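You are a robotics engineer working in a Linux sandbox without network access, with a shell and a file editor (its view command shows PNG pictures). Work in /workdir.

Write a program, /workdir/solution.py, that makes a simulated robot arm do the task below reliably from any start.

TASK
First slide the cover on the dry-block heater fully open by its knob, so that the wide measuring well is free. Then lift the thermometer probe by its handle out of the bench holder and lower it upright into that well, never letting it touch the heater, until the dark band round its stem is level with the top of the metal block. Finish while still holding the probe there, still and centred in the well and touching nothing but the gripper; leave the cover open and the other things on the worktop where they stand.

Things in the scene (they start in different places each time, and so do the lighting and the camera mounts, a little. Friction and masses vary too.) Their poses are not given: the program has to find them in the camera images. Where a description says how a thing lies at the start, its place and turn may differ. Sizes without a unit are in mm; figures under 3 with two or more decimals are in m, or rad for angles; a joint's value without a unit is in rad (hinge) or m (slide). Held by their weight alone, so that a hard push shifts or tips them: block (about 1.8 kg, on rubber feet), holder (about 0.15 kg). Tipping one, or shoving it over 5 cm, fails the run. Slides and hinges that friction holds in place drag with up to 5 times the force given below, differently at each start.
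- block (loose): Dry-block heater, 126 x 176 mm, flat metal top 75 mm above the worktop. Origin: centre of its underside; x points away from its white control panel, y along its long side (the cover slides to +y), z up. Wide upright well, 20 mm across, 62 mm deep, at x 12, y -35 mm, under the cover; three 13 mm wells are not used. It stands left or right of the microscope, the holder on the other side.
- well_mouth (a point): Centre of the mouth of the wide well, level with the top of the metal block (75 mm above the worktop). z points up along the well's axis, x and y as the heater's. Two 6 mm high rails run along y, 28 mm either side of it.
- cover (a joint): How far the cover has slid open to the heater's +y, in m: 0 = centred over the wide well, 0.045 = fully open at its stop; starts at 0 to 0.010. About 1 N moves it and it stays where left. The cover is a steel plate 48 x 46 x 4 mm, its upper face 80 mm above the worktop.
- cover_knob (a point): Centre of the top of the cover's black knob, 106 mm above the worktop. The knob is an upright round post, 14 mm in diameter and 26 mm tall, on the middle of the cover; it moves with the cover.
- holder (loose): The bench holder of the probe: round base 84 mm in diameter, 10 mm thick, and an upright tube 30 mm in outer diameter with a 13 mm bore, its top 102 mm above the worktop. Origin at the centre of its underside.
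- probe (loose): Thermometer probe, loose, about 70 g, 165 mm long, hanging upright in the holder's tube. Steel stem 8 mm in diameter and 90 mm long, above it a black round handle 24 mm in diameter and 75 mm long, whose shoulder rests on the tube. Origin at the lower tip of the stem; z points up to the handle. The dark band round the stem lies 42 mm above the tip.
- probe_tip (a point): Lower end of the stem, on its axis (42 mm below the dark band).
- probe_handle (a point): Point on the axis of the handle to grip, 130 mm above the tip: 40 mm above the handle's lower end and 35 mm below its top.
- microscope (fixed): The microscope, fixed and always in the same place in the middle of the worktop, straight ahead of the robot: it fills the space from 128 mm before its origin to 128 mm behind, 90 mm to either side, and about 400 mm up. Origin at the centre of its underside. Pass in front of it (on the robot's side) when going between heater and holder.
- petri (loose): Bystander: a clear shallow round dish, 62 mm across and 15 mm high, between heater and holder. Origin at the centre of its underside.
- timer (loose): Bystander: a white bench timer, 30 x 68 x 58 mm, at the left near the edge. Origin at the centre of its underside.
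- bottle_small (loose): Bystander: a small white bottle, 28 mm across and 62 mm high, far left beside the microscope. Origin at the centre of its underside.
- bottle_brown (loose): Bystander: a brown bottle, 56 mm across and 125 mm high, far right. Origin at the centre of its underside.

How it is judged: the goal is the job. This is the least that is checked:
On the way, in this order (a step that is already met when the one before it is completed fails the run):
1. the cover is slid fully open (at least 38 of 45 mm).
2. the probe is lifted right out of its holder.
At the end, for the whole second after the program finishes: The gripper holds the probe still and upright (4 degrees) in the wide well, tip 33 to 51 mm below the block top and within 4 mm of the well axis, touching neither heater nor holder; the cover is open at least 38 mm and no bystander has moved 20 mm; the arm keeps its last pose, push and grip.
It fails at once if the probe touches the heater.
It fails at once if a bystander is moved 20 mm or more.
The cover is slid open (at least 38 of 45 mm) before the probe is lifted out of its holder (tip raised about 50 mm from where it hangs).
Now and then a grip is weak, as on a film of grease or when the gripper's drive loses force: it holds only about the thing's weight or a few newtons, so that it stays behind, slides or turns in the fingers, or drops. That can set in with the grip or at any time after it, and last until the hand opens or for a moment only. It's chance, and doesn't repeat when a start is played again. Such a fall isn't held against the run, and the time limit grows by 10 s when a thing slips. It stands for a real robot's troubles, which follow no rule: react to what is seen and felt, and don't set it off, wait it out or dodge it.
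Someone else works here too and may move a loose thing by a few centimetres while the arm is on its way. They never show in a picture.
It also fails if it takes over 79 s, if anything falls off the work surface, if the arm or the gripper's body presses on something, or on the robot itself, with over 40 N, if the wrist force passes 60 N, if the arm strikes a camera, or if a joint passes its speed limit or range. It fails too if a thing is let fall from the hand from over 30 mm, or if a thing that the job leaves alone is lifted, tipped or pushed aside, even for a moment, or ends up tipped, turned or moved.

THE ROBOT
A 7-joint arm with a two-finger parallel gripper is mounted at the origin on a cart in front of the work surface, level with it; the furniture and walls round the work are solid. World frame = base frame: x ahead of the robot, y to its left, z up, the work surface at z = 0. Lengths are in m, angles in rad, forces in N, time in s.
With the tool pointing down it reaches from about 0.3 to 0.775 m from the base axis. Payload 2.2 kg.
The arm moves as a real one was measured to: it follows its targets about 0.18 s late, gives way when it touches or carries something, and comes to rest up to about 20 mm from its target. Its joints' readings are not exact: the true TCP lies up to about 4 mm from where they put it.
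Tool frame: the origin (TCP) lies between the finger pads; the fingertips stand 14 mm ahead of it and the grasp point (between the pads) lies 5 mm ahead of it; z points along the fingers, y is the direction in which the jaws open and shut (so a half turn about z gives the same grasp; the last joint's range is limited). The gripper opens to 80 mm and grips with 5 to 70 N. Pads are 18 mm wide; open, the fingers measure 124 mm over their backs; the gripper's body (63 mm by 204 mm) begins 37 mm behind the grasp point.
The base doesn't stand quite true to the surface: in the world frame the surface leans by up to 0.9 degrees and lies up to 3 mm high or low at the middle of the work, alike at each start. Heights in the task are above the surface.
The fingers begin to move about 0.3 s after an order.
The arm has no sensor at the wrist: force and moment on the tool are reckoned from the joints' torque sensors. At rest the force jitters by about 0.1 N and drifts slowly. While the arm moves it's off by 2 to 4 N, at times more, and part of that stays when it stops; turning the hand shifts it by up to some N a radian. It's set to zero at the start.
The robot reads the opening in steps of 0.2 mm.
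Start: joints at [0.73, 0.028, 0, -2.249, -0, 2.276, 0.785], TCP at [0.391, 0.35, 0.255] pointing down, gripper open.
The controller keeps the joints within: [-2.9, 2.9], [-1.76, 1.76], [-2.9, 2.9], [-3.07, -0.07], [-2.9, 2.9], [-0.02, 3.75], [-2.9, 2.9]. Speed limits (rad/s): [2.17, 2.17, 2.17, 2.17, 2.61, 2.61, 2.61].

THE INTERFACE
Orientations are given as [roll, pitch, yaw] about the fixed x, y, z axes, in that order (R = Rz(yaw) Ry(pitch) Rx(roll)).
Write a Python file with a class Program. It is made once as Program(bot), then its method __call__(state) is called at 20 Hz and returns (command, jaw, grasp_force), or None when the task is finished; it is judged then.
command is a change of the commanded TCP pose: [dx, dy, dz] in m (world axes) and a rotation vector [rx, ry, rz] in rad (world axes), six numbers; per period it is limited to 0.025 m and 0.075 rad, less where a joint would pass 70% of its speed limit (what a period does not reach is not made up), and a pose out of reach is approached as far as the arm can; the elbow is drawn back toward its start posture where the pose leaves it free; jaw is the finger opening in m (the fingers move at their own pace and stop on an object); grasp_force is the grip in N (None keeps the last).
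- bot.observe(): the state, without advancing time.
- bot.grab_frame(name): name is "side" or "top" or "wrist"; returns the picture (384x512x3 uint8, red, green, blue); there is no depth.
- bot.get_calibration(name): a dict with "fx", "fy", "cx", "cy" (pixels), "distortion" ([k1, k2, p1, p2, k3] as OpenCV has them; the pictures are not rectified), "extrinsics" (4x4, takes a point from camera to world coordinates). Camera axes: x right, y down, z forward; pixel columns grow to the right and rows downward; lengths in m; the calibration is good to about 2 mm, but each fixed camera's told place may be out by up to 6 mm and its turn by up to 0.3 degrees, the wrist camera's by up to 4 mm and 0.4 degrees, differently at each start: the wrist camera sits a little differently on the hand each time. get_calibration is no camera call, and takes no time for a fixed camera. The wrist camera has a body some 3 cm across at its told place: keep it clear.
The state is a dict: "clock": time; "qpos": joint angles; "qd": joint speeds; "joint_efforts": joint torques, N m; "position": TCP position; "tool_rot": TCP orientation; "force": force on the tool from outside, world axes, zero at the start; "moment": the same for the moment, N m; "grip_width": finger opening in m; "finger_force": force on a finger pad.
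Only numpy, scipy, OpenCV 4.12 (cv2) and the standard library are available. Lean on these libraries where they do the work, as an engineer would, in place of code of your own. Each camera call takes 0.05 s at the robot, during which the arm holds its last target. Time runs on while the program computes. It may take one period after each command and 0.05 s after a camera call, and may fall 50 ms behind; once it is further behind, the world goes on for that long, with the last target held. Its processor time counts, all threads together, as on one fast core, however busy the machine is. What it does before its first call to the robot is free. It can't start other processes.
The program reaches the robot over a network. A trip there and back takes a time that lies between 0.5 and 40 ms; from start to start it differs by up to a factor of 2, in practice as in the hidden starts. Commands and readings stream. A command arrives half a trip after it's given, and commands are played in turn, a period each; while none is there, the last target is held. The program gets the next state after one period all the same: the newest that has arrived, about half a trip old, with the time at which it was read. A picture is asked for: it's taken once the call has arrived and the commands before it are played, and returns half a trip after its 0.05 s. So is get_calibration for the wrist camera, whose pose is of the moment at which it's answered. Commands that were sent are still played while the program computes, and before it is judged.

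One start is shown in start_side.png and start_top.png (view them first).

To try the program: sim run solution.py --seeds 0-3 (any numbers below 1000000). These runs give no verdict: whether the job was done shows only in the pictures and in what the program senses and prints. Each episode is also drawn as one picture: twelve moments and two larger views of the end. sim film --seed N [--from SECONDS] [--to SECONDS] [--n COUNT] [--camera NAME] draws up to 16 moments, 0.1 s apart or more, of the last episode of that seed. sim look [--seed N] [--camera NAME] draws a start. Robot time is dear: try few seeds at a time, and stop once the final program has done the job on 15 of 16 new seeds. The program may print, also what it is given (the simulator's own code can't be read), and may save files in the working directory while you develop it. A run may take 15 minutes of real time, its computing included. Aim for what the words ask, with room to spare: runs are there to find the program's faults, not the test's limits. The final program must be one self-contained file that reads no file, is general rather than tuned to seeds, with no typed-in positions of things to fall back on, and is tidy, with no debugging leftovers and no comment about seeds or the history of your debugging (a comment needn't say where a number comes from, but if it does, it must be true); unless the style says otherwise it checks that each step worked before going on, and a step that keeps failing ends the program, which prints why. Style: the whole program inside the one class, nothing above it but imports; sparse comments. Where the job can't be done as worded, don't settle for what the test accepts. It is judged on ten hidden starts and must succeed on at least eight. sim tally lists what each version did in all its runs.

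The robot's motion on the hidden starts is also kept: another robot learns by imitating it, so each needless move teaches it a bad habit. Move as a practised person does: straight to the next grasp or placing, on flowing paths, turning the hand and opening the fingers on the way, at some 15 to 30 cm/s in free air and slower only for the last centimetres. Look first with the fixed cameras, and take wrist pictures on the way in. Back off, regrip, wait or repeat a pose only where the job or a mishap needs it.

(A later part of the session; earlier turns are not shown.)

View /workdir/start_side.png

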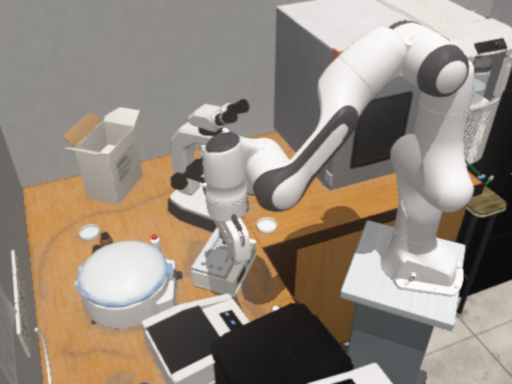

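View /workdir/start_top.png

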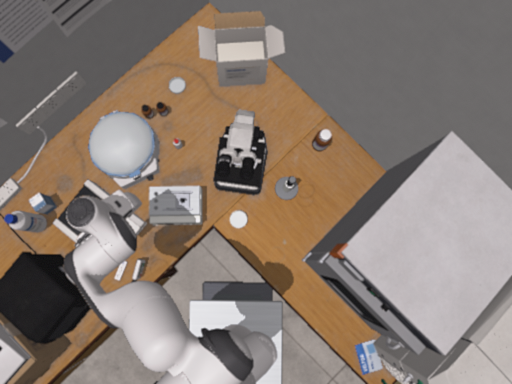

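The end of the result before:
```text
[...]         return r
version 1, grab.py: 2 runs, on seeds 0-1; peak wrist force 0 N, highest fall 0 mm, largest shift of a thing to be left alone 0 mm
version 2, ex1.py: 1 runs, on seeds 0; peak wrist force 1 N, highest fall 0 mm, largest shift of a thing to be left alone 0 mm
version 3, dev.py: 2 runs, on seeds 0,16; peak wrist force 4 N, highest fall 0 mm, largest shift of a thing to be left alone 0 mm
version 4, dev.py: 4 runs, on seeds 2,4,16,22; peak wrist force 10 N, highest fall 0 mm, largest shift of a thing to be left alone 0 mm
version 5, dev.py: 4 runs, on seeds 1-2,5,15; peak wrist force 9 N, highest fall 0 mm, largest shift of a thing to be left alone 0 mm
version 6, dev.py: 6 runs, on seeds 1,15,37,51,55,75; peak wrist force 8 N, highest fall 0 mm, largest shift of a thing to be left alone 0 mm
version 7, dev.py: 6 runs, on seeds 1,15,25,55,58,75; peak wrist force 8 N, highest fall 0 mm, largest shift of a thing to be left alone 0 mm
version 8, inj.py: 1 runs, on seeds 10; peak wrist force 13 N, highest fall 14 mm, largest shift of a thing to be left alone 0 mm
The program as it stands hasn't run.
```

```bash
cd /workdir && sed -n 290,625p solution.py
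```

```bash
cd /workdir && python3 -c "
from an import *
R=load(10);curves(R)
for s in R['s']:
    st=s[0]
    if norm(st['force'])>8 or 24.5<st['clock']<27.5: print('%.2f'%st['clock'],np.round(st['force'],1),np.round(st['position'],3),round(st['grip_width']*1e3,1),round(st['finger_force'],1))
"; python3 t12.py 10
```

```text
        """Works out the joints' axes and the tool's pose from the corrected joint readings."""
        self.state, self.axes, self.pivots = state, [], []
        tool = np.eye(4)
        angles = np.column_stack([self.LINKS[:, 2] * np.pi / 2, state["qpos"] + self.JOINT_OFFSETS])
        for (a, d, _), turn in zip(self.LINKS, Rotation.from_euler("XZ", angles).as_matrix()):
            tool[:3, 3] += tool[:3, :3] @ ([a, 0, 0] + d * turn[:, 2])
            tool[:3, :3] = tool[:3, :3] @ turn
            self.axes.append(tool[:3, 2].copy())
            self.pivots.append(tool[:3, 3].copy())
        tool[:3, :3] = tool[:3, :3] @ Rotation.from_euler("z", -np.pi / 4).as_matrix()
        if not self.readings or state["clock"] > self.readings[-1][0]:
            self.readings.append((state["clock"], tool))

    @property
    def tool(self):
        return self.readings[-1][1]

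    @property
    def now(self):
        return self.state["clock"]

    @staticmethod
    def recall(history, time):
        times, values = zip(*history)
        return values[0] if len(times) < 2 else interp1d(times, values, axis=0)(np.clip(time, times[0], times[-1]))

    def hand_pose(self):
        roll, pitch, yaw = Rotation.from_matrix(self.tool[:3, :3]).as_euler("xyz")
        return np.r_[self.tool[:3] @ [0, 0, self.PAD, 1], yaw, pitch, roll % (2 * np.pi) - np.pi]

    def working_point(self):
        return np.array([0, 0, self.PAD]) if self.held is None else self.tip_in_hand(self.held)

    def error_from(self, pose):
        """How far the working point (the probe's tip, if held) and the hand's turn are from a hand pose."""
        tool, rot, point = self.tool, self.hand_axes(pose), self.working_point()
        return np.r_[pose[:3] + rot.apply(point - [0, 0, self.PAD]) - tool[:3] @ [*point, 1],
                     (rot * Rotation.from_matrix(tool[:3, :3].T)).as_rotvec()]

    def jacobian(self, point):
        return np.hstack([np.cross(self.axes, self.tool[:3] @ [*point, 1] - self.pivots), self.axes]).T

    def ease(self, elapsed):
        """Draws the eased pose after the aim, and gives its velocity and acceleration in world axes."""
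        for _ in range(10):
            accel = 100 * (self.aim - self.eased) - 18 * self.rate
            self.rate = self.rate + accel * elapsed / 10
            self.eased = self.eased + self.rate * elapsed / 10
        self.aims.append((max(self.now, self.aims[-1][0] + 0.001), self.eased))
        to_world = np.eye(6)
        to_world[3:, 3:] = Rotation.from_euler("ZY", self.eased[3:5]).as_matrix()[:, ::-1]
        to_world[3:, 3] = 0, 0, 1
        return to_world @ self.rate, to_world @ accel

    def servo(self):
        """One command toward self.aim, set off by what the soft arm needs against drag, inertia and friction."""
        elapsed = np.clip(self.now - self.aims[-1][0], 0.01, 0.15)
        velocity, accel = self.ease(elapsed)
        point = self.working_point()
        jac, at_point, at_wrist = map(self.jacobian, ([0, 0, self.PAD], point, [0, 0, -0.2]))
        inverse = np.linalg.pinv(jac)
        speeds, accels = inverse @ velocity, inverse @ accel
        elbow_drift = (np.eye(7) - inverse @ jac)[:, 2] * -0.6 * self.state["qpos"][2]

        # Feedback acts across the path, and mostly at low speed.
        error = self.error_from(self.recall(self.aims, self.now - self.LAG))
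        error -= velocity * (velocity[:3] @ error[:3]) / (velocity[:3] @ velocity[:3] + 0.02 ** 2)
        error *= np.repeat([1, 0.7], 3) / (1 + (norm(self.rate * self.METRIC) / 0.1) ** 2)
        motion = (speeds + elbow_drift + 4 * np.linalg.pinv(at_point) @ error) * elapsed
        self.rubbing = np.clip(self.rubbing + motion / 0.001, -1, 1)
        limit = np.repeat([0.02, 0.06], 3)
        self.trim = np.clip(self.trim + error * elapsed, -limit, limit)

        stiffness = jac.T * self.TOOL_STIFFNESS @ jac + np.diag(self.STIFFNESS)
        load = 0.0 if self.held is None else 0.7
        torque = (jac.T @ (self.TOOL_DAMPING * velocity) + self.DAMPING * speeds
                  + self.WRIST_MASS * at_wrist[:3].T @ at_wrist[:3] @ accels + self.INERTIA * accels
                  + self.FRICTION * self.rubbing + self.SAG + load * jac[2])
        correction = at_point @ (np.linalg.solve(stiffness, torque) - self.JOINT_OFFSETS) + self.trim + 0.4 * error
        if self.picture_due:  # the target will be held while the picture is taken
            correction += 0.045 * velocity

        wanted = self.hand_axes(self.eased)
        rot = Rotation.from_rotvec(correction[3:]) * wanted
        target = self.eased[:3] + wanted.apply(point - [0, 0, self.PAD]) + correction[:3] - rot.apply(point)
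        command = np.r_[target - self.commanded[0], (rot * self.commanded[1].inv()).as_rotvec()]
        command /= max(1, norm(command[:3]) / 0.024, norm(command[3:]) / 0.07, np.abs(inverse @ command).max() / 0.066)
        self.commanded = self.commanded[0] + command[:3], Rotation.from_rotvec(command[3:]) * self.commanded[1]
        return command

    def pause(self, seconds, until=lambda: False):
        end = self.now + seconds
        while self.now < end and not until():
            yield self.servo()

    def settle(self):
        """Closes in on the aim, then leaves the target alone so that friction holds the arm still."""
        yield from self.pause(0.4)
        yield from self.pause(1.5, lambda: norm(self.error_from(self.aim)[:3]) < 0.001 and self.speed() < 0.004)
        for _ in range(20):
            yield np.zeros(6)
            if self.now > self.aims[-1][0] + 0.15 and self.speed() < 0.0015:
                break

    def speed(self):
        moved = (self.tool - self.recall(self.readings, self.now - 0.1)) @ [*self.working_point(), 1]
        return norm(moved) / 0.1

    def close_on(self, diameter):
        self.jaw = 0.0
        widths = deque([self.state["grip_width"]], maxlen=3)
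        start = widths[0]

        def shut():
            widths.append(self.state["grip_width"])
            stalled = widths[-1] < start - 0.003 and np.ptp(widths) < 0.0005
            return stalled or self.state["finger_force"] > 0.8 * self.squeeze

        yield from self.pause(1.8, shut)
        return abs(self.state["grip_width"] - diameter) < 0.003

    def let_go(self, jaw):
        self.jaw = jaw
        yield from self.pause(1.5, lambda: self.state["grip_width"] > jaw - 0.014)
        self.held = None

    def flowing(self, corners):
        """Evenly spaced hand poses through the corners, rounded off, and their distances along the path."""
        corners = np.array(corners)
        marks = np.r_[0, np.cumsum(norm(np.diff(corners, axis=0) * self.METRIC, axis=1) + 1e-9)]
        along = np.linspace(0, marks[-1], max(int(marks[-1] / 0.002), 3))
        path = np.pad(interp1d(marks, corners, axis=0)(along), ((40, 40), (0, 0)), "reflect", reflect_type="odd")
        return gaussian_filter1d(path, 9, axis=0)[40:-40], along

    def follow(self, corners, speed, steer):
        """Moves along a path. steer(done, left) gives a speed limit and a shift of the path, or None to break off."""
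        path, along = self.flowing(corners)
        bend = norm(np.gradient(np.gradient(path * self.METRIC, along, axis=0), along, axis=0), axis=1)
        allowed = np.minimum(speed ** 2, 0.9 / (bend + 1e-6))
        allowed[-1] = 0.015 ** 2
        allowed = np.sqrt(np.minimum.accumulate((allowed + 0.9 * along)[::-1])[::-1] - 0.9 * along)
        pose_at = interp1d(along, path, axis=0)
        done, last = 0.0, self.now - 0.05
        pace = max((self.rate * self.METRIC) @ ((path[1] - path[0]) * self.METRIC) / along[1], 0)
        while done < along[-1]:
            order = steer(done, along[-1] - done)
            if order is None:
                return False
            elapsed, last = min(self.now - last, 0.15), self.now
            pace = min(pace + 0.6 * elapsed, order[0], np.interp(done + pace * elapsed / 2, along, allowed))
            done = min(done + pace * elapsed, along[-1])
            self.aim = pose_at(done) + order[1]
            yield self.servo()
        return True

    def above(self, pose, height):
        """A hand pose backed off along the fingers, or straight up with the probe in hand."""
        back = -self.hand_axes(pose).as_matrix()[:, 2] if self.held is None else np.array([0, 0, 1])
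        return pose + np.r_[back * height / back[2], 0, 0, 0]

    def headroom(self):
        """How far the hand has to rise before it moves sideways: off the knob, or the probe's tip above the holder."""
        if self.held is None:
            return max(self.heater[2] + 0.062 - self.aim[2], 0)
        return max(self.holder[2] + 0.142 - self.tip()[2] - self.error_from(self.aim)[2], 0)

    def reach(self, goal, track, drop, gate, slow, tolerance, guard=None):
        """Rises, crosses over and comes down on goal(), which track keeps up to date from wrist pictures.

        The hand goes on past the height gate only when the target is freshly seen and lined up.
        """
        planned, rise = goal(), self.headroom()
        if norm((planned - self.aim)[:2]) < 0.05:
            drop = min(drop, max(self.aim[2] + rise - planned[2], gate + 0.015))
        corners = [self.aim, *self.crossing(self.above(self.aim, rise), self.above(planned, drop)), planned]
        gate = norm(self.above(planned, gate) - planned)
        shift, passed, seen_at, deadline = np.zeros(6), False, -np.inf, np.inf

        def steer(done, left):
            nonlocal shift, passed, seen_at, deadline
            near = left < drop + 0.11
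            view = self.look_past_fingers() if self.picture_due else None
            if self.probe_lost() or (guard and not guard(view)):
                return None
            if view and near and track(view):
                seen_at = self.now
            if norm((goal() - planned) * self.METRIC) > 0.022:
                self.say("the target has shifted, so the way there is planned anew")
                return None
            wait = 0.2 if near else 0.3 if guard else np.inf
            self.picture_due = self.now - self.looked_at > wait - 0.01 and (left > 0.006 or not passed)

            change = 0.5 * (goal() - planned - shift) * near
            shift = shift + change / max(1, norm(change * self.METRIC) / 0.006)
            miss = self.error_from(goal())[:3]
            miss = norm(miss - (self.above(planned, miss[2]) - planned)[:3])
            if gate < left < gate + 0.012 or (left <= gate and not passed):
                passed = self.now - seen_at < 0.5 and miss < tolerance
                deadline = np.inf if passed else min(deadline, self.now + 3.5)
            if self.now > deadline or (passed and left < gate and miss > 2.5 * tolerance):
                self.say("not lined up with the target")
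                return None
            limit = np.sqrt(slow ** 2 + 0.5 * max(left - gate - 0.01, 0))
            if not passed:
                limit = min(limit, 7 * max(left - gate, 0))
            if self.held is not None and done < rise - 0.04:
                limit = min(limit, 0.035 + 2 * done)
            return limit, shift

        arrived = yield from self.follow(corners, 0.27, steer)
        self.picture_due = False
        return arrived

    # ---- Keeping clear ----

    @staticmethod
    def hand_axes(pose):
        return Rotation.from_euler("ZYX", pose[..., 3:] + [0, 0, np.pi])

    def clearance(self, poses):
        """Least gap between the obstacles and the hand, wrist and forearm, for each hand pose."""
        flat = poses.reshape(-1, 6)
        rot = self.hand_axes(flat).as_matrix()
        down = rot[:, :, 2]
        wrist = flange = flat[:, :3] - 0.2106 * down
        for _ in range(3):
            radial, rise = norm(wrist[:, :2], axis=1), wrist[:, 2] - 0.333
            span = np.hypot(radial, rise)
            bend = np.arccos(np.clip((span ** 2 + 0.393 ** 2 - 0.327 ** 2) / (2 * 0.393 * span), -1, 1))
            slope = np.arctan2(rise, radial) - bend - 0.212
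            forearm = np.column_stack([wrist[:, :2] * (np.cos(slope) / radial)[:, None], np.sin(slope)])
            left = np.cross(forearm, down)
            left /= norm(left, axis=1, keepdims=True)
            wrist = flange - 0.088 * np.cross(down, left)
        arm_axes = np.stack([forearm, left, np.cross(forearm, left)], axis=1)
        centres = np.hstack([flat[:, None, :3] + self.HAND_BALLS[:, :3] @ rot.transpose(0, 2, 1),
                             wrist[:, None] + self.ARM_BALLS[:, :3] @ arm_axes])
        radii = np.r_[self.HAND_BALLS[:, 3], self.ARM_BALLS[:, 3]]
        gaps = [np.outer(span - 0.27, np.ones(len(radii)))]  # keeps the elbow from folding right up
        for centre, half, yaw in self.obstacles:
            local = (centres.reshape(-1, 3) - centre) @ Rotation.from_euler("z", yaw).as_matrix()
            outside = np.abs(local) - half
            distance = norm(np.maximum(outside, 0), axis=1) + np.minimum(outside.max(axis=1), 0)
            gaps.append(distance.reshape(len(flat), -1) - radii)
        return np.min(gaps, axis=(0, 2)).reshape(poses.shape[:-1])

    def posture(self, stops):
        """A yaw for each stop (a list of grasp points) and one lean for all, with room and little turning."""
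        yaws = np.radians(np.arange(-75, 121, 7.5))
        options = []
        for lean in np.radians(np.arange(0, 36, 5)) if self.held is None else [self.held[3]]:
            cost, chosen = 2.0 * lean, [self.aim[3]]
            for points in stops:
                poses = np.zeros((len(yaws), len(points), 6))
                poses[..., :3], poses[..., 3], poses[..., 4] = points, yaws[:, None], lean
                if self.held is None:
                    backed = poses.copy()
                    backed[..., :3] -= 0.04 * self.hand_axes(poses[:, 0]).as_matrix()[:, None, :, 2]
                    poses = np.hstack([poses, backed])
                tight = np.maximum(self.MARGIN + 0.005 - self.clearance(poses).min(axis=1), 0) / self.MARGIN
                costs = 0.4 * np.abs(yaws - chosen[-1]) + 0.3 * (yaws - 0.5) ** 2 + 2.5 * tight ** 2
                cost += costs.min()
                chosen.append(yaws[costs.argmin()])
            options.append((cost, chosen[1:], lean))
        return min(options)[1:]

    def crossing(self, start, end):
        """Hand poses from start to end, bowed as far as it takes to keep clear and pass in front of the microscope."""
        share, orders = np.linspace(0, 1, 31), np.arange(1, 7)
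        straight = start + np.outer(share, end - start)
        waves = np.sin(np.pi * np.outer(share, orders))
        gaps, length = self.clearance(straight), norm((end - start) * self.METRIC)
        wanted = np.minimum(gaps[0] + 0.15 * length * share, gaps[-1] + 0.15 * length * (1 - share))
        wanted = np.minimum(wanted, self.MARGIN + 0.01)
        if length < 0.06:
            return straight
        stiffness = np.outer(orders ** 1.7, [1, 1, 1.3, 0.2, 0.4 if self.held is None else 5, 5]).ravel()

        def shortfalls(poses):
            over_probe = 0.225 - 0.6 * np.maximum(norm(poses[..., :2] - self.holder[:2], axis=-1) - 0.09, 0)
            floor = np.maximum(straight[:, 2], over_probe)
            return np.stack([wanted - self.clearance(poses), floor - poses[..., 2]], axis=-2).clip(0) * 12

        def bowed(bow):
            return straight + waves @ bow.reshape(-1, 6)

        def strain(bow):
            return np.r_[shortfalls(bowed(bow)).ravel(), stiffness * bow]

        def slopes(bow):
            values = shortfalls(bowed(bow) + 1e-4 * np.eye(7, 6, -1)[:, None])
            by_wave = np.einsum("dks,sw->kswd", (values[1:] - values[0]) / 1e-4, waves)
            return np.vstack([by_wave.reshape(-1, len(bow)), np.diag(stiffness)])

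        guess = np.zeros(len(stiffness))
        guess[0] = min(0.39 - straight[15, 0], 0) * (start[1] * end[1] < 0)
        return bowed(least_squares(strain, guess, slopes, x_scale=1 / stiffness, ftol=1e-3, max_nfev=20).x)

    # ---- Looking ----

    @staticmethod
    def view_of(image, lens):
        clear = np.zeros(image.shape[:2], np.float32)
        clear[4:-4, 4:-4] = 1
        return SimpleNamespace(image=image.astype(np.float32), lens=lens, pose=lens["extrinsics"], clear=clear)

    def from_hand(self, view):
        """The same wrist picture, for things given in the tool frame."""
        return SimpleNamespace(**{**vars(view), "pose": self.mount})

    def blank(self, view, corners):
        pixels = self.project(self.from_hand(view), np.array(corners))
        cv2.fillConvexPoly(view.clear, cv2.convexHull(pixels.round().astype(np.int32)), 0)

    def look(self):
        view = self.view_of(self.bot.grab_frame("wrist"), self.lens)
        self.note(self.bot.observe())
        self.looked_at = self.now
        view.pose = self.recall(self.readings, self.now - 0.05) @ self.mount
        return view

    def look_past_fingers(self):
        view = self.look()
        gap = self.state["grip_width"] / 2 - 0.001
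        for side in (-1, 1):
            self.blank(view, [(x, side * (gap + y), z) for x in (-0.011, 0.01)
                              for y, z in ((0, 0.015), (0.018, 0.015), (0, -0.005), (0.025, -0.03), (0.045, -0.03))])
        view.clear[int(self.project(self.from_hand(view), np.array([-0.012, 0, -0.004]))[1]):] = 0
        return view

    def without_probe(self, view):
        view = SimpleNamespace(**{**vars(view), "clear": view.clear.copy()})
        if self.held is not None:
            for radius, low, high in ((0.0055, -0.002, 0.09), (0.013, 0.09, 0.165)):
                rims = [self.arc([0, 0, z], radius, self.ANY, 12) for z in (low, high)]
                self.blank(view, self.placed(rims, self.tip_in_hand(self.held), self.probe_axes(self.held))[:, :3])
```

```text
3.82 [-7.9 -1.9  7.1] [0.481 0.153 0.105] 13.6 8.0
7.09 [-7.1 -2.7  4.1] [0.486 0.173 0.107] 13.6 6.4
7.89 [-2.8 -9.4  2.9] [0.489 0.191 0.107] 12.9 30.0
7.94 [-3.1 -7.9  2.6] [0.489 0.19  0.107] 12.9 30.0
7.99 [-3.2 -7.4  2.3] [0.489 0.19  0.107] 12.9 30.0
8.04 [-3.2 -7.7  2.4] [0.489 0.191 0.107] 12.9 30.0
8.09 [-3.2 -8.1  2.3] [0.489 0.191 0.107] 12.9 30.0
8.14 [-3.2 -8.   2.2] [0.489 0.191 0.107] 12.9 30.0
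24.52 [-1.2 -1.5 -0.1] [ 0.438 -0.2    0.148] 54.9 0.0
24.57 [-1.2 -1.2 -0.3] [ 0.439 -0.2    0.149] 54.9 0.0
24.62 [-1.6 -1.1  0.1] [ 0.439 -0.2    0.15 ] 54.9 0.0
24.68 [-1.6 -1.1  0.2] [ 0.44  -0.2    0.151] 54.9 0.0
24.73 [-1.5 -0.9  0.2] [ 0.44  -0.2    0.151] 52.2 0.0
24.77 [-1.4 -0.9  0.3] [ 0.44  -0.2    0.151] 48.1 0.0
24.82 [-1.2 -1.   0.4] [ 0.439 -0.2    0.151] 43.4 0.0
24.88 [-1.  -1.1  0.5] [ 0.439 -0.2    0.151] 38.4 0.0
24.93 [-1.  -1.1  0.6] [ 0.438 -0.2    0.151] 33.6 0.0
24.98 [-0.6 -1.2  0.9] [ 0.438 -0.2    0.151] 28.6 0.0
25.02 [-0.4 -1.   2.2] [ 0.437 -0.2    0.15 ] 23.6 15.4
25.07 [-0.4 -1.1  1.1] [ 0.437 -0.2    0.15 ] 23.2 40.0
25.27 [-0.3 -1.1  0.9] [ 0.437 -0.2    0.151] 23.6 10.1
25.32 [-0.4 -1.1  0.9] [ 0.437 -0.2    0.151] 23.6 8.7
25.47 [-0.6 -1.  -0.3] [ 0.437 -0.2    0.151] 23.6 8.5
25.52 [-0.6 -0.8 -0.3] [ 0.437 -0.199  0.152] 23.6 8.5
25.57 [-0.2 -1.1 -0.6] [ 0.437 -0.199  0.153] 23.6 8.5
25.62 [-0.  -1.3 -0.5] [ 0.437 -0.199  0.154] 23.6 8.5
25.67 [-0.2 -1.3 -0.6] [ 0.437 -0.199  0.154] 23.6 8.5
25.72 [-0.6 -1.1 -0.4] [ 0.437 -0.199  0.154] 23.6 8.5
25.77 [-0.6 -1.3 -0.5] [ 0.437 -0.199  0.153] 23.6 8.5
25.82 [-0.9 -0.9  0.2] [ 0.437 -0.199  0.152] 23.6 8.5
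25.87 [-0.7 -0.8  0.2] [ 0.437 -0.2    0.151] 23.6 8.5
25.92 [-1.  -0.5  1.5] [ 0.437 -0.2    0.15 ] 23.6 8.5
25.97 [-0.8 -0.4  1.5] [ 0.437 -0.2    0.15 ] 23.8 3.2
26.02 [-0.8 -0.6  1.5] [ 0.437 -0.2    0.149] 26.6 0.0
26.07 [-0.9 -0.5  1.4] [ 0.437 -0.2    0.149] 30.6 0.0
26.12 [-0.8 -0.6  1.2] [ 0.437 -0.2    0.149] 35.4 0.0
26.17 [-0.7 -0.7  1.3] [ 0.437 -0.2    0.149] 40.2 0.0
26.22 [-0.7 -0.5  1.2] [ 0.437 -0.2    0.149] 45.2 0.0
26.27 [-0.6 -0.7  1.2] [ 0.437 -0.2    0.149] 50.2 0.0
26.42 [-0.5 -0.6  1.2] [ 0.437 -0.2    0.149] 54.7 0.0
26.47 [-0.6 -0.6  1.2] [ 0.437 -0.2    0.149] 54.9 0.0
26.52 [-0.5 -0.6  1.1] [ 0.437 -0.2    0.149] 54.9 0.0
26.57 [-0.4 -0.6  0.9] [ 0.437 -0.2    0.149] 54.9 0.0
26.62 [-0.5 -0.6  0.4] [ 0.438 -0.2    0.149] 54.9 0.0
26.67 [-0.6 -0.6 -0.1] [ 0.438 -0.2    0.15 ] 54.9 0.0
26.72 [-0.8 -0.7 -0.5] [ 0.438 -0.2    0.151] 54.9 0.0
26.77 [-0.7 -0.6 -0.7] [ 0.438 -0.2    0.152] 54.9 0.0
26.82 [-1.1 -0.4 -0.7] [ 0.438 -0.2    0.152] 54.9 0.0
26.87 [-1.3 -0.5 -1. ] [ 0.438 -0.2    0.153] 54.9 0.0
26.92 [-1.2 -1.  -1. ] [ 0.438 -0.2    0.153] 54.9 0.0
26.97 [-1.3 -0.7 -1.1] [ 0.438 -0.2    0.153] 52.2 0.0
27.02 [-1.4 -0.6 -1.2] [ 0.438 -0.2    0.153] 48.1 0.0
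27.07 [-1.4 -0.6 -1.2] [ 0.438 -0.2    0.153] 43.4 0.0
27.12 [-1.1 -0.7 -0.9] [ 0.438 -0.2    0.153] 38.4 0.0
27.17 [-0.8 -0.4 -0.5] [ 0.438 -0.2    0.153] 33.6 0.0
27.22 [-0.7 -0.8 -0.2] [ 0.437 -0.2    0.153] 28.6 0.0
27.27 [-0.7 -0.5  0.7] [ 0.437 -0.2    0.153] 23.6 15.4
27.32 [-0.5 -0.6 -0.1] [ 0.437 -0.2    0.153] 23.2 40.0
Traceback (most recent call last):
  File "/workdir/t12.py", line 3, in <module>
    for se in eval(sys.argv[1]):
              ~~~~^^^^^^^^^^^^^
TypeError: 'int' object is not iterable
```

```bash
cd /workdir && python3 - <<'P'
s=open('solution.py').read()
a="""            start = self.search(view, outline, pose + np.outer(turns, np.eye(7)[3]), self.grid(reach, reach, step), blur)
"""
b="""            turned = pose + np.outer(turns, np.eye(7)[3])
            start = self.search(view, outline, turned, self.grid(reach, reach, step), blur)
"""
assert s.count(a)==1
open('solution.py','w').write(s.replace(a,b))
P
awk 'length>120' solution.py; python3 -c "import solution"; sim run solution.py --seeds 100-103
```

```text
seed 100: ran (18.39 s, 0.7 s of it while the program computed)
  peaks (forces smoothed over 0.04 s; joint_speed as a share of its limit): {'wrist_N': 3.83, 'joint_speed': 0.52}
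  printed:
    17.1 s: done: cover 44.8 mm open, tip 42.7 mm deep and 0.9 mm off the well's axis
seed 101: ran (20.31 s, 0.54 s of it while the program computed)
  peaks (forces smoothed over 0.04 s; joint_speed as a share of its limit): {'wrist_N': 4.99, 'joint_speed': 0.5}
  printed:
    19.0 s: done: cover 45.2 mm open, tip 41.2 mm deep and 1.1 mm off the well's axis
seed 102: ran (17.07 s, 0.57 s of it while the program computed)
  peaks (forces smoothed over 0.04 s; joint_speed as a share of its limit): {'wrist_N': 7.78, 'joint_speed': 0.4}; upsets: ['block was moved 26 mm at 1.2 s']
  printed:
    1.4 s: the target has shifted, so the way there is planned anew
    15.8 s: done: cover 44.7 mm open, tip 41.9 mm deep and 0.6 mm off the well's axis
seed 103: ran (20.87 s, 0.7 s of it while the program computed)
  peaks (forces smoothed over 0.04 s; joint_speed as a share of its limit): {'wrist_N': 6.8, 'joint_speed': 0.47}; upsets: ['block was moved 18 mm at 3.0 s']
  printed:
    3.4 s: the target has shifted, so the way there is planned anew
    19.6 s: done: cover 44.7 mm open, tip 41.9 mm deep and 0.4 mm off the well's axis
seed 100 drawn, picture: /workdir/pics/film_30_100.png
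seed 101 drawn, picture: /workdir/pics/film_30_101.png
seed 102 drawn, picture: /workdir/pics/film_30_102.png
seed 103 drawn, picture: /workdir/pics/film_30_103.png
4 run
```

View /workdir/pics/film_30_100.png

```bash
cd /workdir && python3 -c "
import cv2;print(cv2.imread('pics/film_30_100.png').shape)"
```

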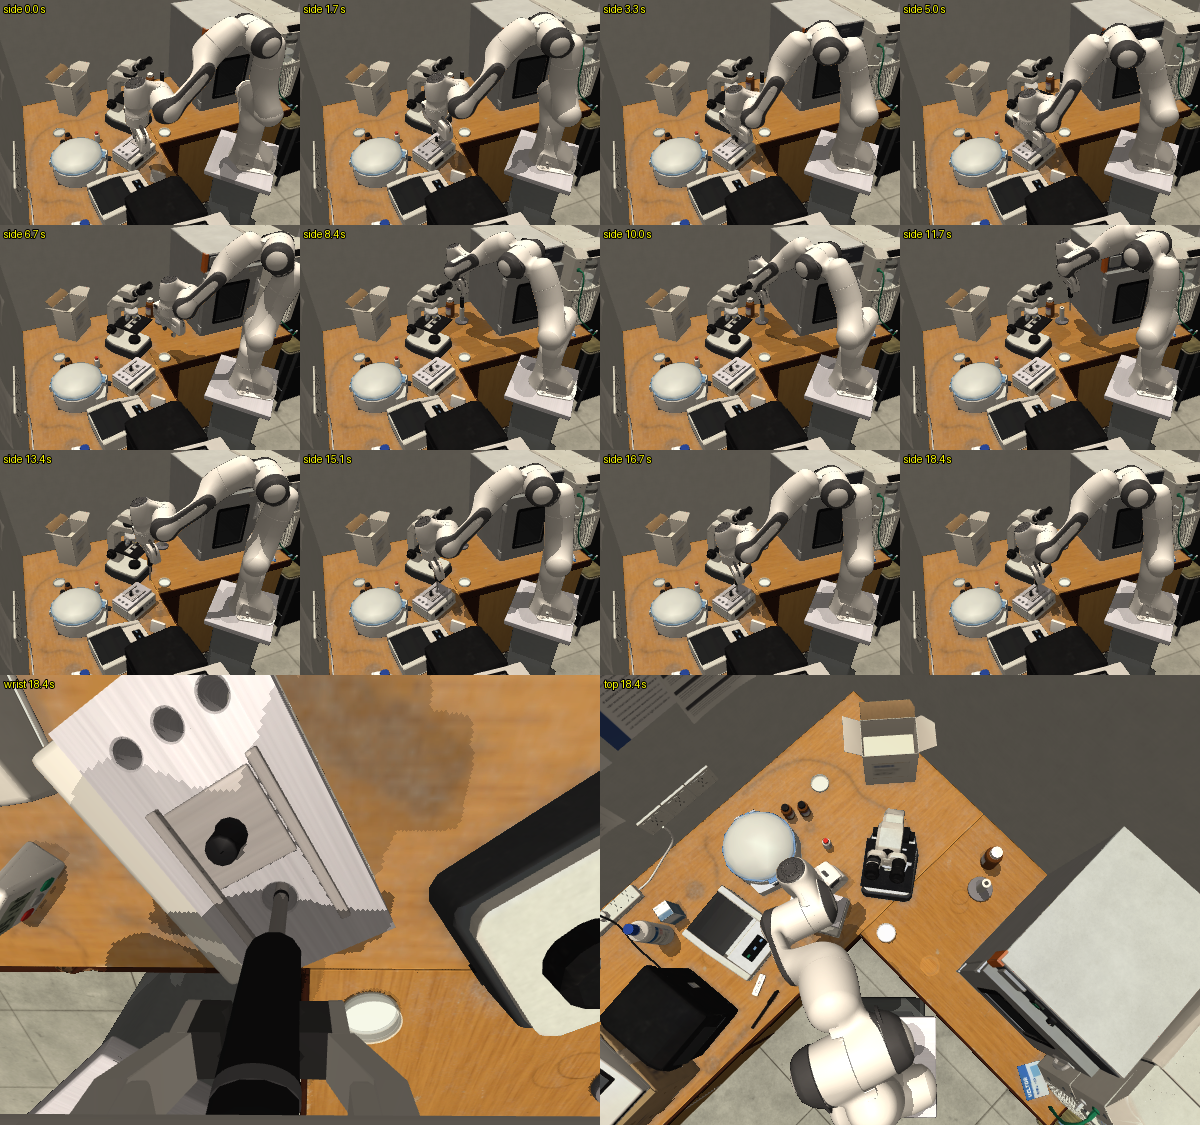

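```text
(1125, 1200, 3)
```

```bash
cd /workdir && sim run solution.py --seeds 104-109
```

```text
seed 104: ran (21.32 s, 0.75 s of it while the program computed)
  peaks (forces smoothed over 0.04 s; joint_speed as a share of its limit): {'wrist_N': 4.81, 'joint_speed': 0.35}
  printed:
    9.7 s: the grip has gone weak
    11.9 s: the grip has gone weak
    20.0 s: done: cover 45.3 mm open, tip 41.1 mm deep and 0.7 mm off the well's axis
seed 105: ran (18.26 s, 0.78 s of it while the program computed)
  peaks (forces smoothed over 0.04 s; joint_speed as a share of its limit): {'wrist_N': 4.29, 'joint_speed': 0.48}; upsets: ['block was moved 29 mm at 1.7 s']
  printed:
    16.9 s: done: cover 44.9 mm open, tip 42.8 mm deep and 0.2 mm off the well's axis
seed 106: ran (23.62 s, 0.93 s of it while the program computed)
  peaks (forces smoothed over 0.04 s; joint_speed as a share of its limit): {'wrist_N': 9.3, 'joint_speed': 0.6}
  printed:
    22.3 s: done: cover 44.8 mm open, tip 42.7 mm deep and 0.7 mm off the well's axis
seed 107: ran (17.66 s, 0.68 s of it while the program computed)
  peaks (forces smoothed over 0.04 s; joint_speed as a share of its limit): {'wrist_N': 4.78, 'joint_speed': 0.4}
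  printed:
    16.4 s: done: cover 44.7 mm open, tip 41.1 mm deep and 0.3 mm off the well's axis
seed 108: ran (18.02 s, 1.0 s of it while the program computed)
  peaks (forces smoothed over 0.04 s; joint_speed as a share of its limit): {'wrist_N': 7.3, 'joint_speed': 0.37}; upsets: ['block was moved 27 mm at 1.5 s']
  printed:
    1.9 s: the target has shifted, so the way there is planned anew
    16.7 s: done: cover 44.1 mm open, tip 41.4 mm deep and 0.7 mm off the well's axis
seed 109: ran (19.77 s, 0.72 s of it while the program computed)
  peaks (forces smoothed over 0.04 s; joint_speed as a share of its limit): {'wrist_N': 7.06, 'joint_speed': 0.42}
  printed:
    18.4 s: done: cover 45.1 mm open, tip 42.6 mm deep and 0.3 mm off the well's axis
seed 104 drawn, picture: /workdir/pics/film_36_104.png
seed 105 drawn, picture: /workdir/pics/film_36_105.png
seed 106 drawn, picture: /workdir/pics/film_36_106.png
seed 107 drawn, picture: /workdir/pics/film_36_107.png
seed 108 drawn, picture: /workdir/pics/film_36_108.png
seed 109 drawn, picture: /workdir/pics/film_36_109.png
6 run
```

```bash
cd /workdir && cat > ends.py <<'P'
import cv2,glob,sys,numpy as np
a,b=map(int,sys.argv[1].split('-'));I=[]
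for s in range(a,b+1):
    f=sorted(glob.glob(f'pics/film_*_{s}.png'))[-1];im=cv2.imread(f)[675:,:600]
    c=cv2.resize(im[110:310,185:385],None,fx=2.2,fy=2.2,interpolation=cv2.INTER_CUBIC)
    I.append(cv2.putText(c,str(s),(4,22),0,.8,(0,0,255),2))
I+=[I[0]*0]*(-len(I)%3)
cv2.imwrite('m.png',np.vstack([np.hstack(I[i:i+3]) for i in range(0,len(I),3)]))
P
python3 ends.py 101-109
```

View /workdir/m.png

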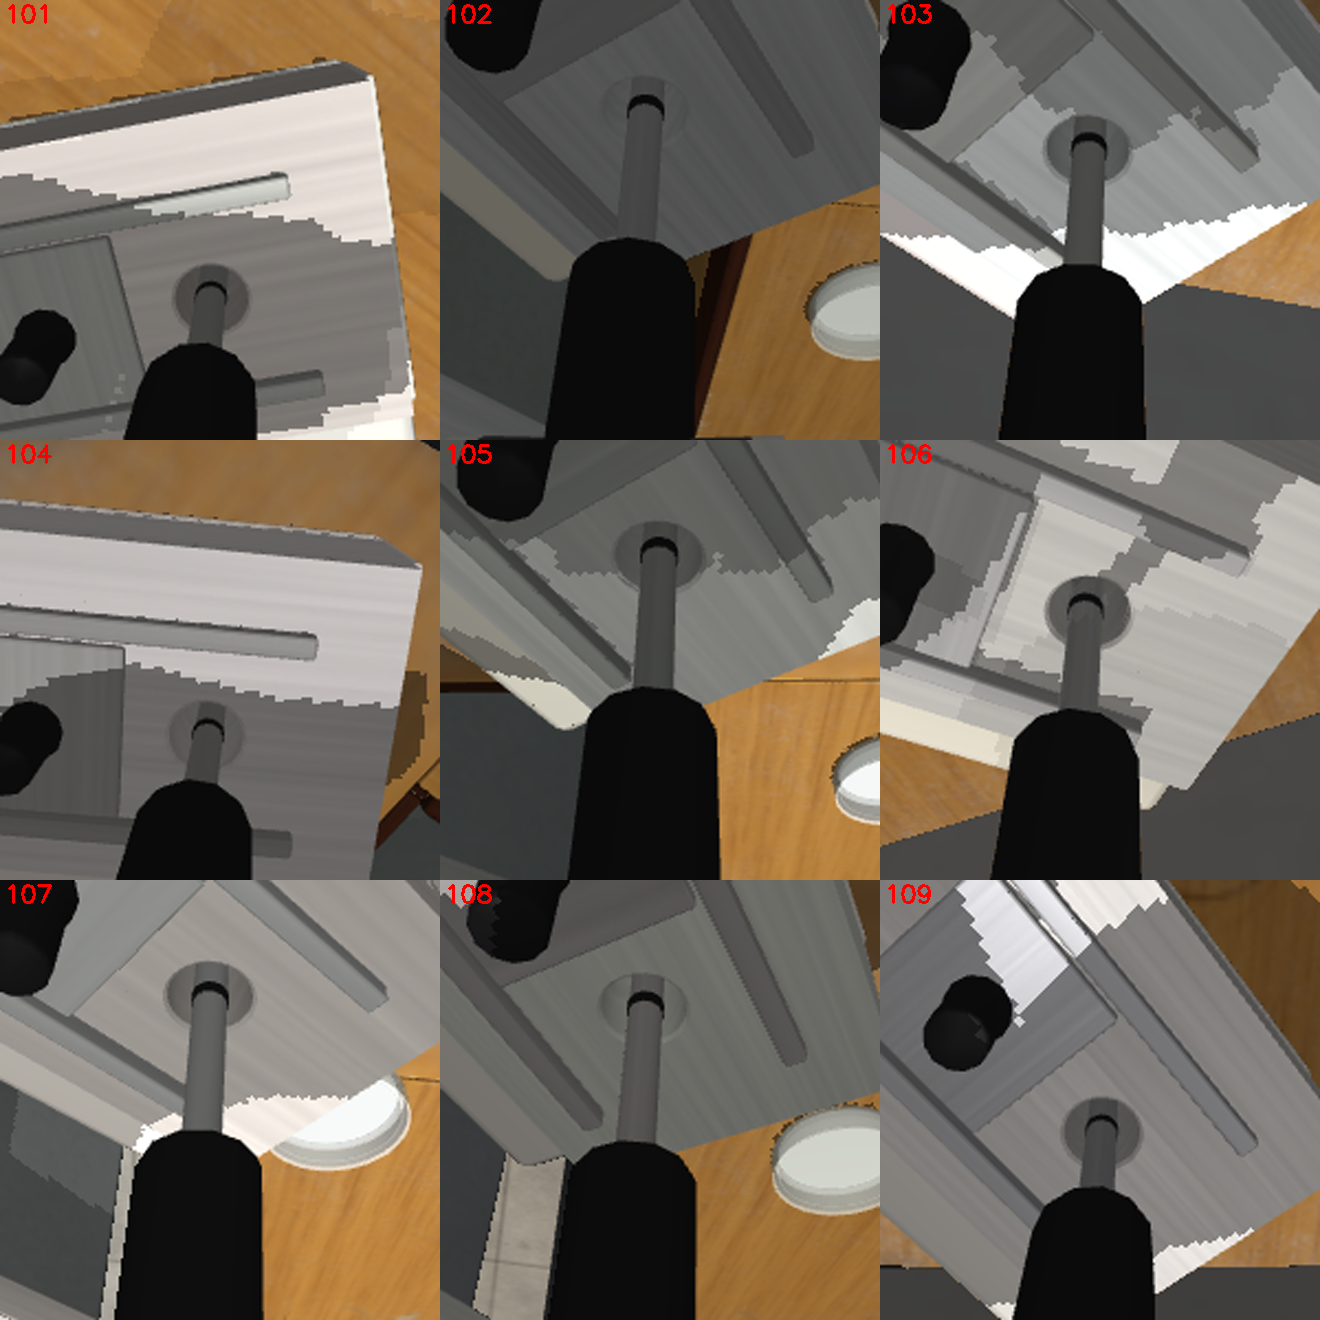

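```bash
cd /workdir && sim run solution.py --seeds 110-115; python3 ends.py 110-115; sim tally | tail -3
```

View /workdir/pics/film_36_106.png

```text
seed 110: ran (19.04 s, 0.62 s of it while the program computed)
  peaks (forces smoothed over 0.04 s; joint_speed as a share of its limit): {'wrist_N': 4.87, 'joint_speed': 0.51}
  printed:
    17.7 s: done: cover 44.9 mm open, tip 42.5 mm deep and 0.5 mm off the well's axis
seed 111: ran (19.73 s, 0.66 s of it while the program computed)
  peaks (forces smoothed over 0.04 s; joint_speed as a share of its limit): {'wrist_N': 4.41, 'joint_speed': 0.38}
  printed:
    9.7 s: the grip has gone weak
    18.4 s: done: cover 45.2 mm open, tip 42.1 mm deep and 0.8 mm off the well's axis
seed 112: ran (17.22 s, 0.87 s of it while the program computed)
  peaks (forces smoothed over 0.04 s; joint_speed as a share of its limit): {'wrist_N': 6.76, 'joint_speed': 0.42}
  printed:
    15.9 s: done: cover 44.9 mm open, tip 42.3 mm deep and 0.5 mm off the well's axis
seed 113: ran (17.34 s, 0.78 s of it while the program computed)
  peaks (forces smoothed over 0.04 s; joint_speed as a share of its limit): {'wrist_N': 4.89, 'joint_speed': 0.42}
  printed:
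    16.0 s: done: cover 44.7 mm open, tip 41.6 mm deep and 0.9 mm off the well's axis
seed 114: ran (19.37 s, 0.63 s of it while the program computed)
  peaks (forces smoothed over 0.04 s; joint_speed as a share of its limit): {'wrist_N': 6.82, 'joint_speed': 0.34}
  printed:
    18.1 s: done: cover 45.3 mm open, tip 42.4 mm deep and 1.0 mm off the well's axis
seed 115: ran (20.23 s, 0.56 s of it while the program computed)
  peaks (forces smoothed over 0.04 s; joint_speed as a share of its limit): {'wrist_N': 7.92, 'joint_speed': 0.55}
  printed:
    18.9 s: done: cover 44.9 mm open, tip 42.0 mm deep and 0.7 mm off the well's axis
seed 110 drawn, picture: /workdir/pics/film_42_110.png
seed 111 drawn, picture: /workdir/pics/film_42_111.png
seed 112 drawn, picture: /workdir/pics/film_42_112.png
seed 113 drawn, picture: /workdir/pics/film_42_113.png
seed 114 drawn, picture: /workdir/pics/film_42_114.png
seed 115 drawn, picture: /workdir/pics/film_42_115.png
6 run
version 7, dev.py: 6 runs, on seeds 1,15,25,55,58,75; peak wrist force 8 N, highest fall 0 mm, largest shift of a thing to be left alone 0 mm
version 8, inj.py: 1 runs, on seeds 10; peak wrist force 13 N, highest fall 14 mm, largest shift of a thing to be left alone 0 mm
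version 9, solution.py as it stands: 16 runs, on seeds 100-115; peak wrist force 9 N, highest fall 0 mm, largest shift of a thing to be left alone 0 mm
```

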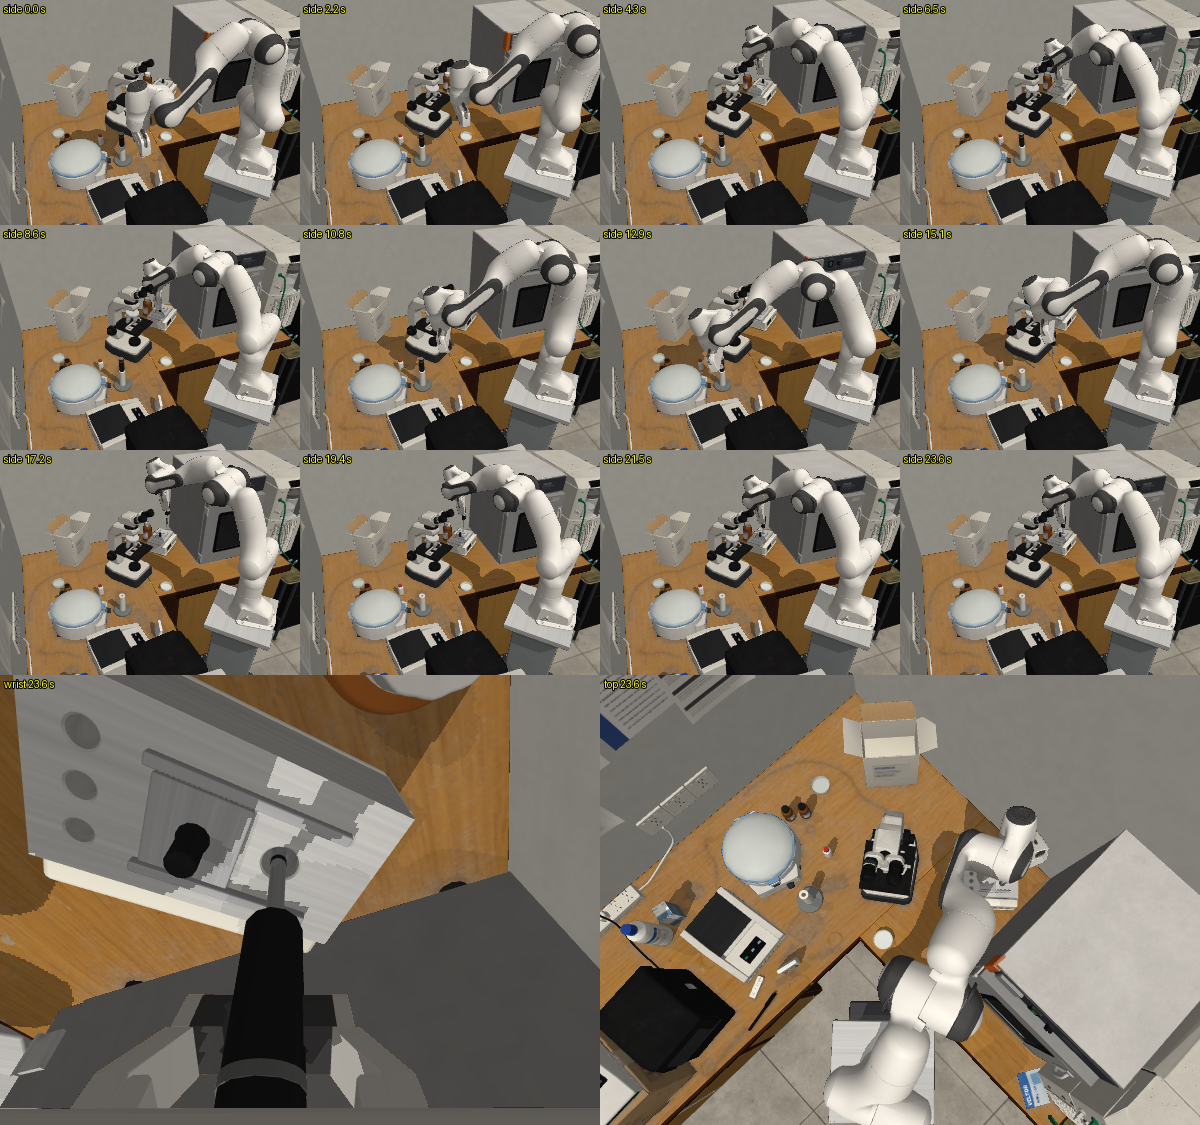

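View /workdir/m.png

```bash
cd /workdir && sim film --seed 104 --from 9.2 --to 15.2 --n 16 --camera wrist
```

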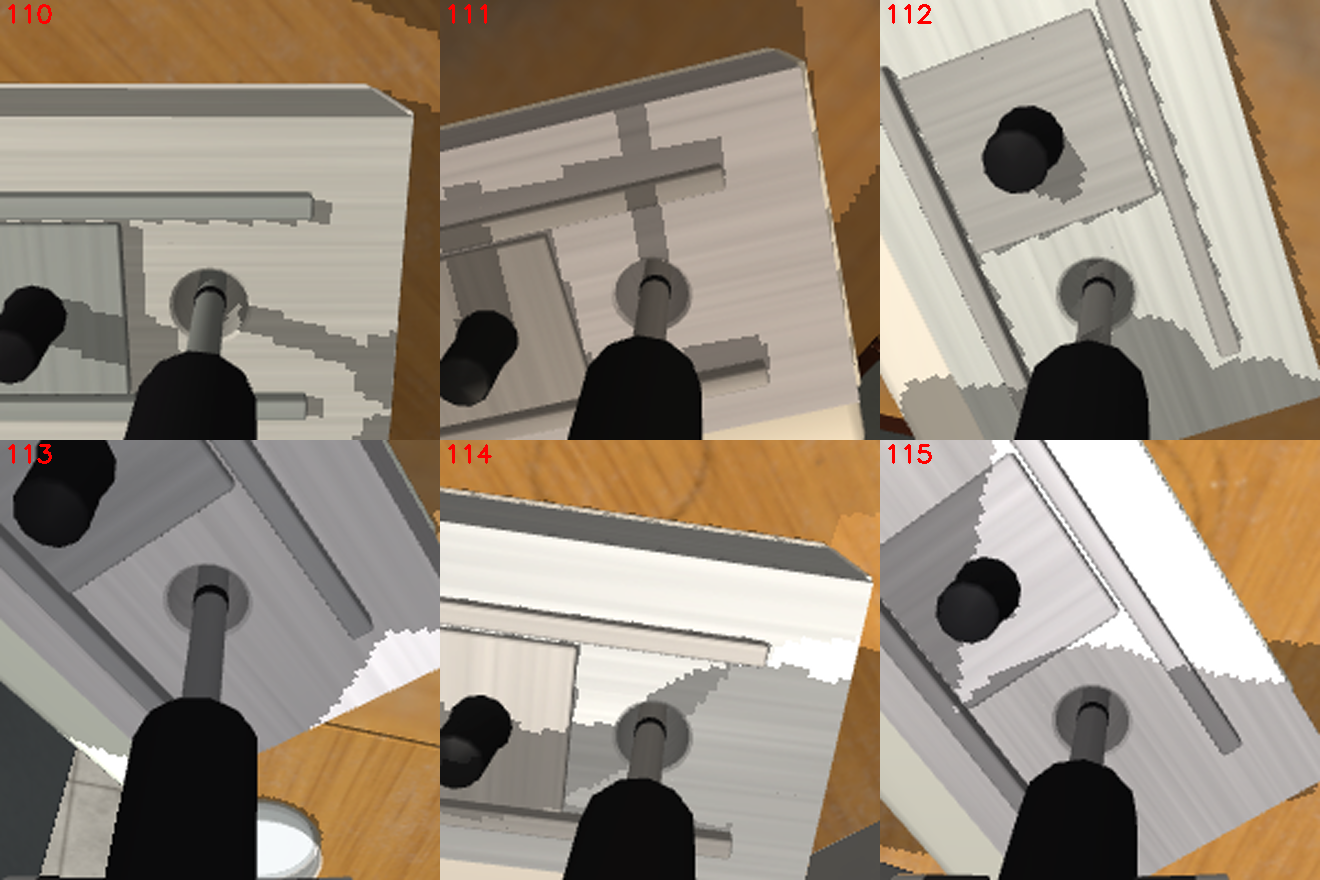

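```text
picture: /workdir/pics/part_0_104.png
```

View /workdir/pics/part_0_104.png

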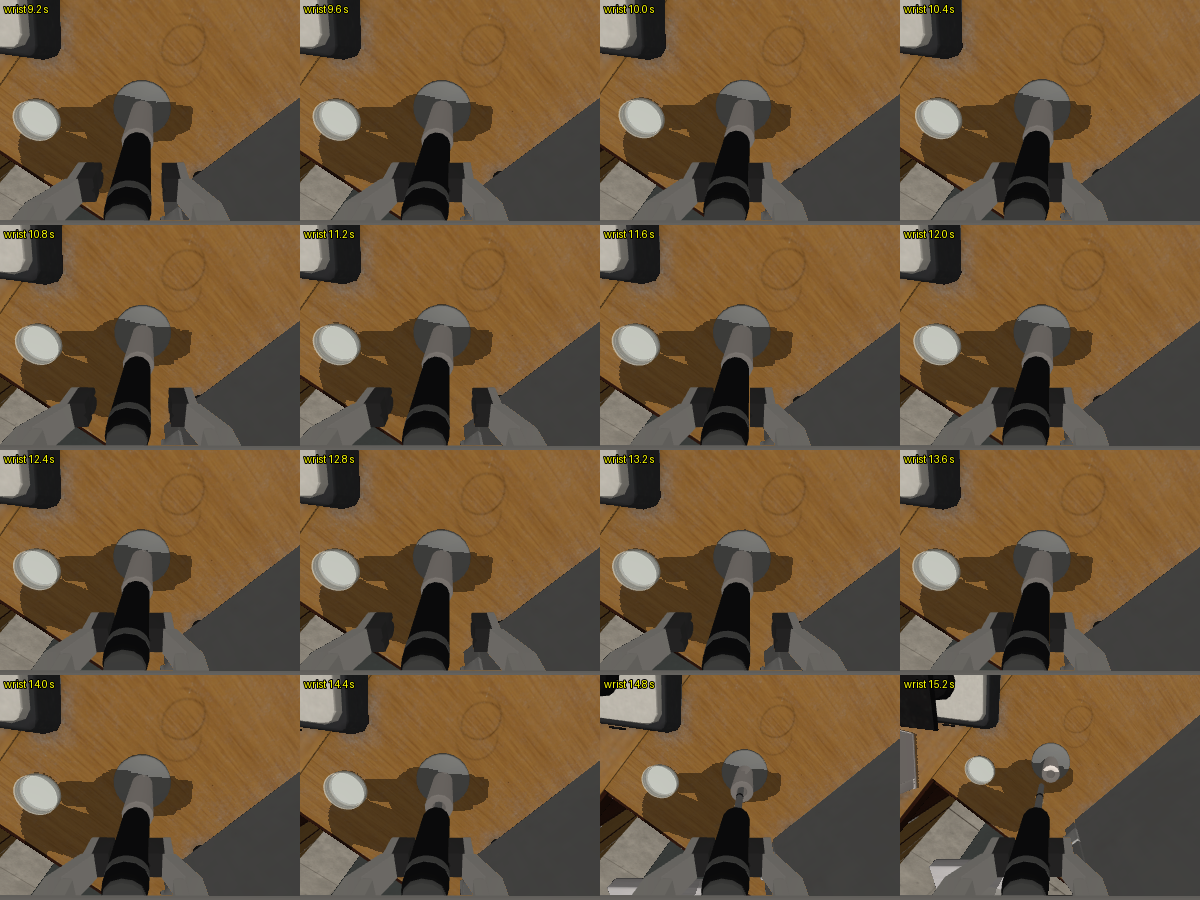

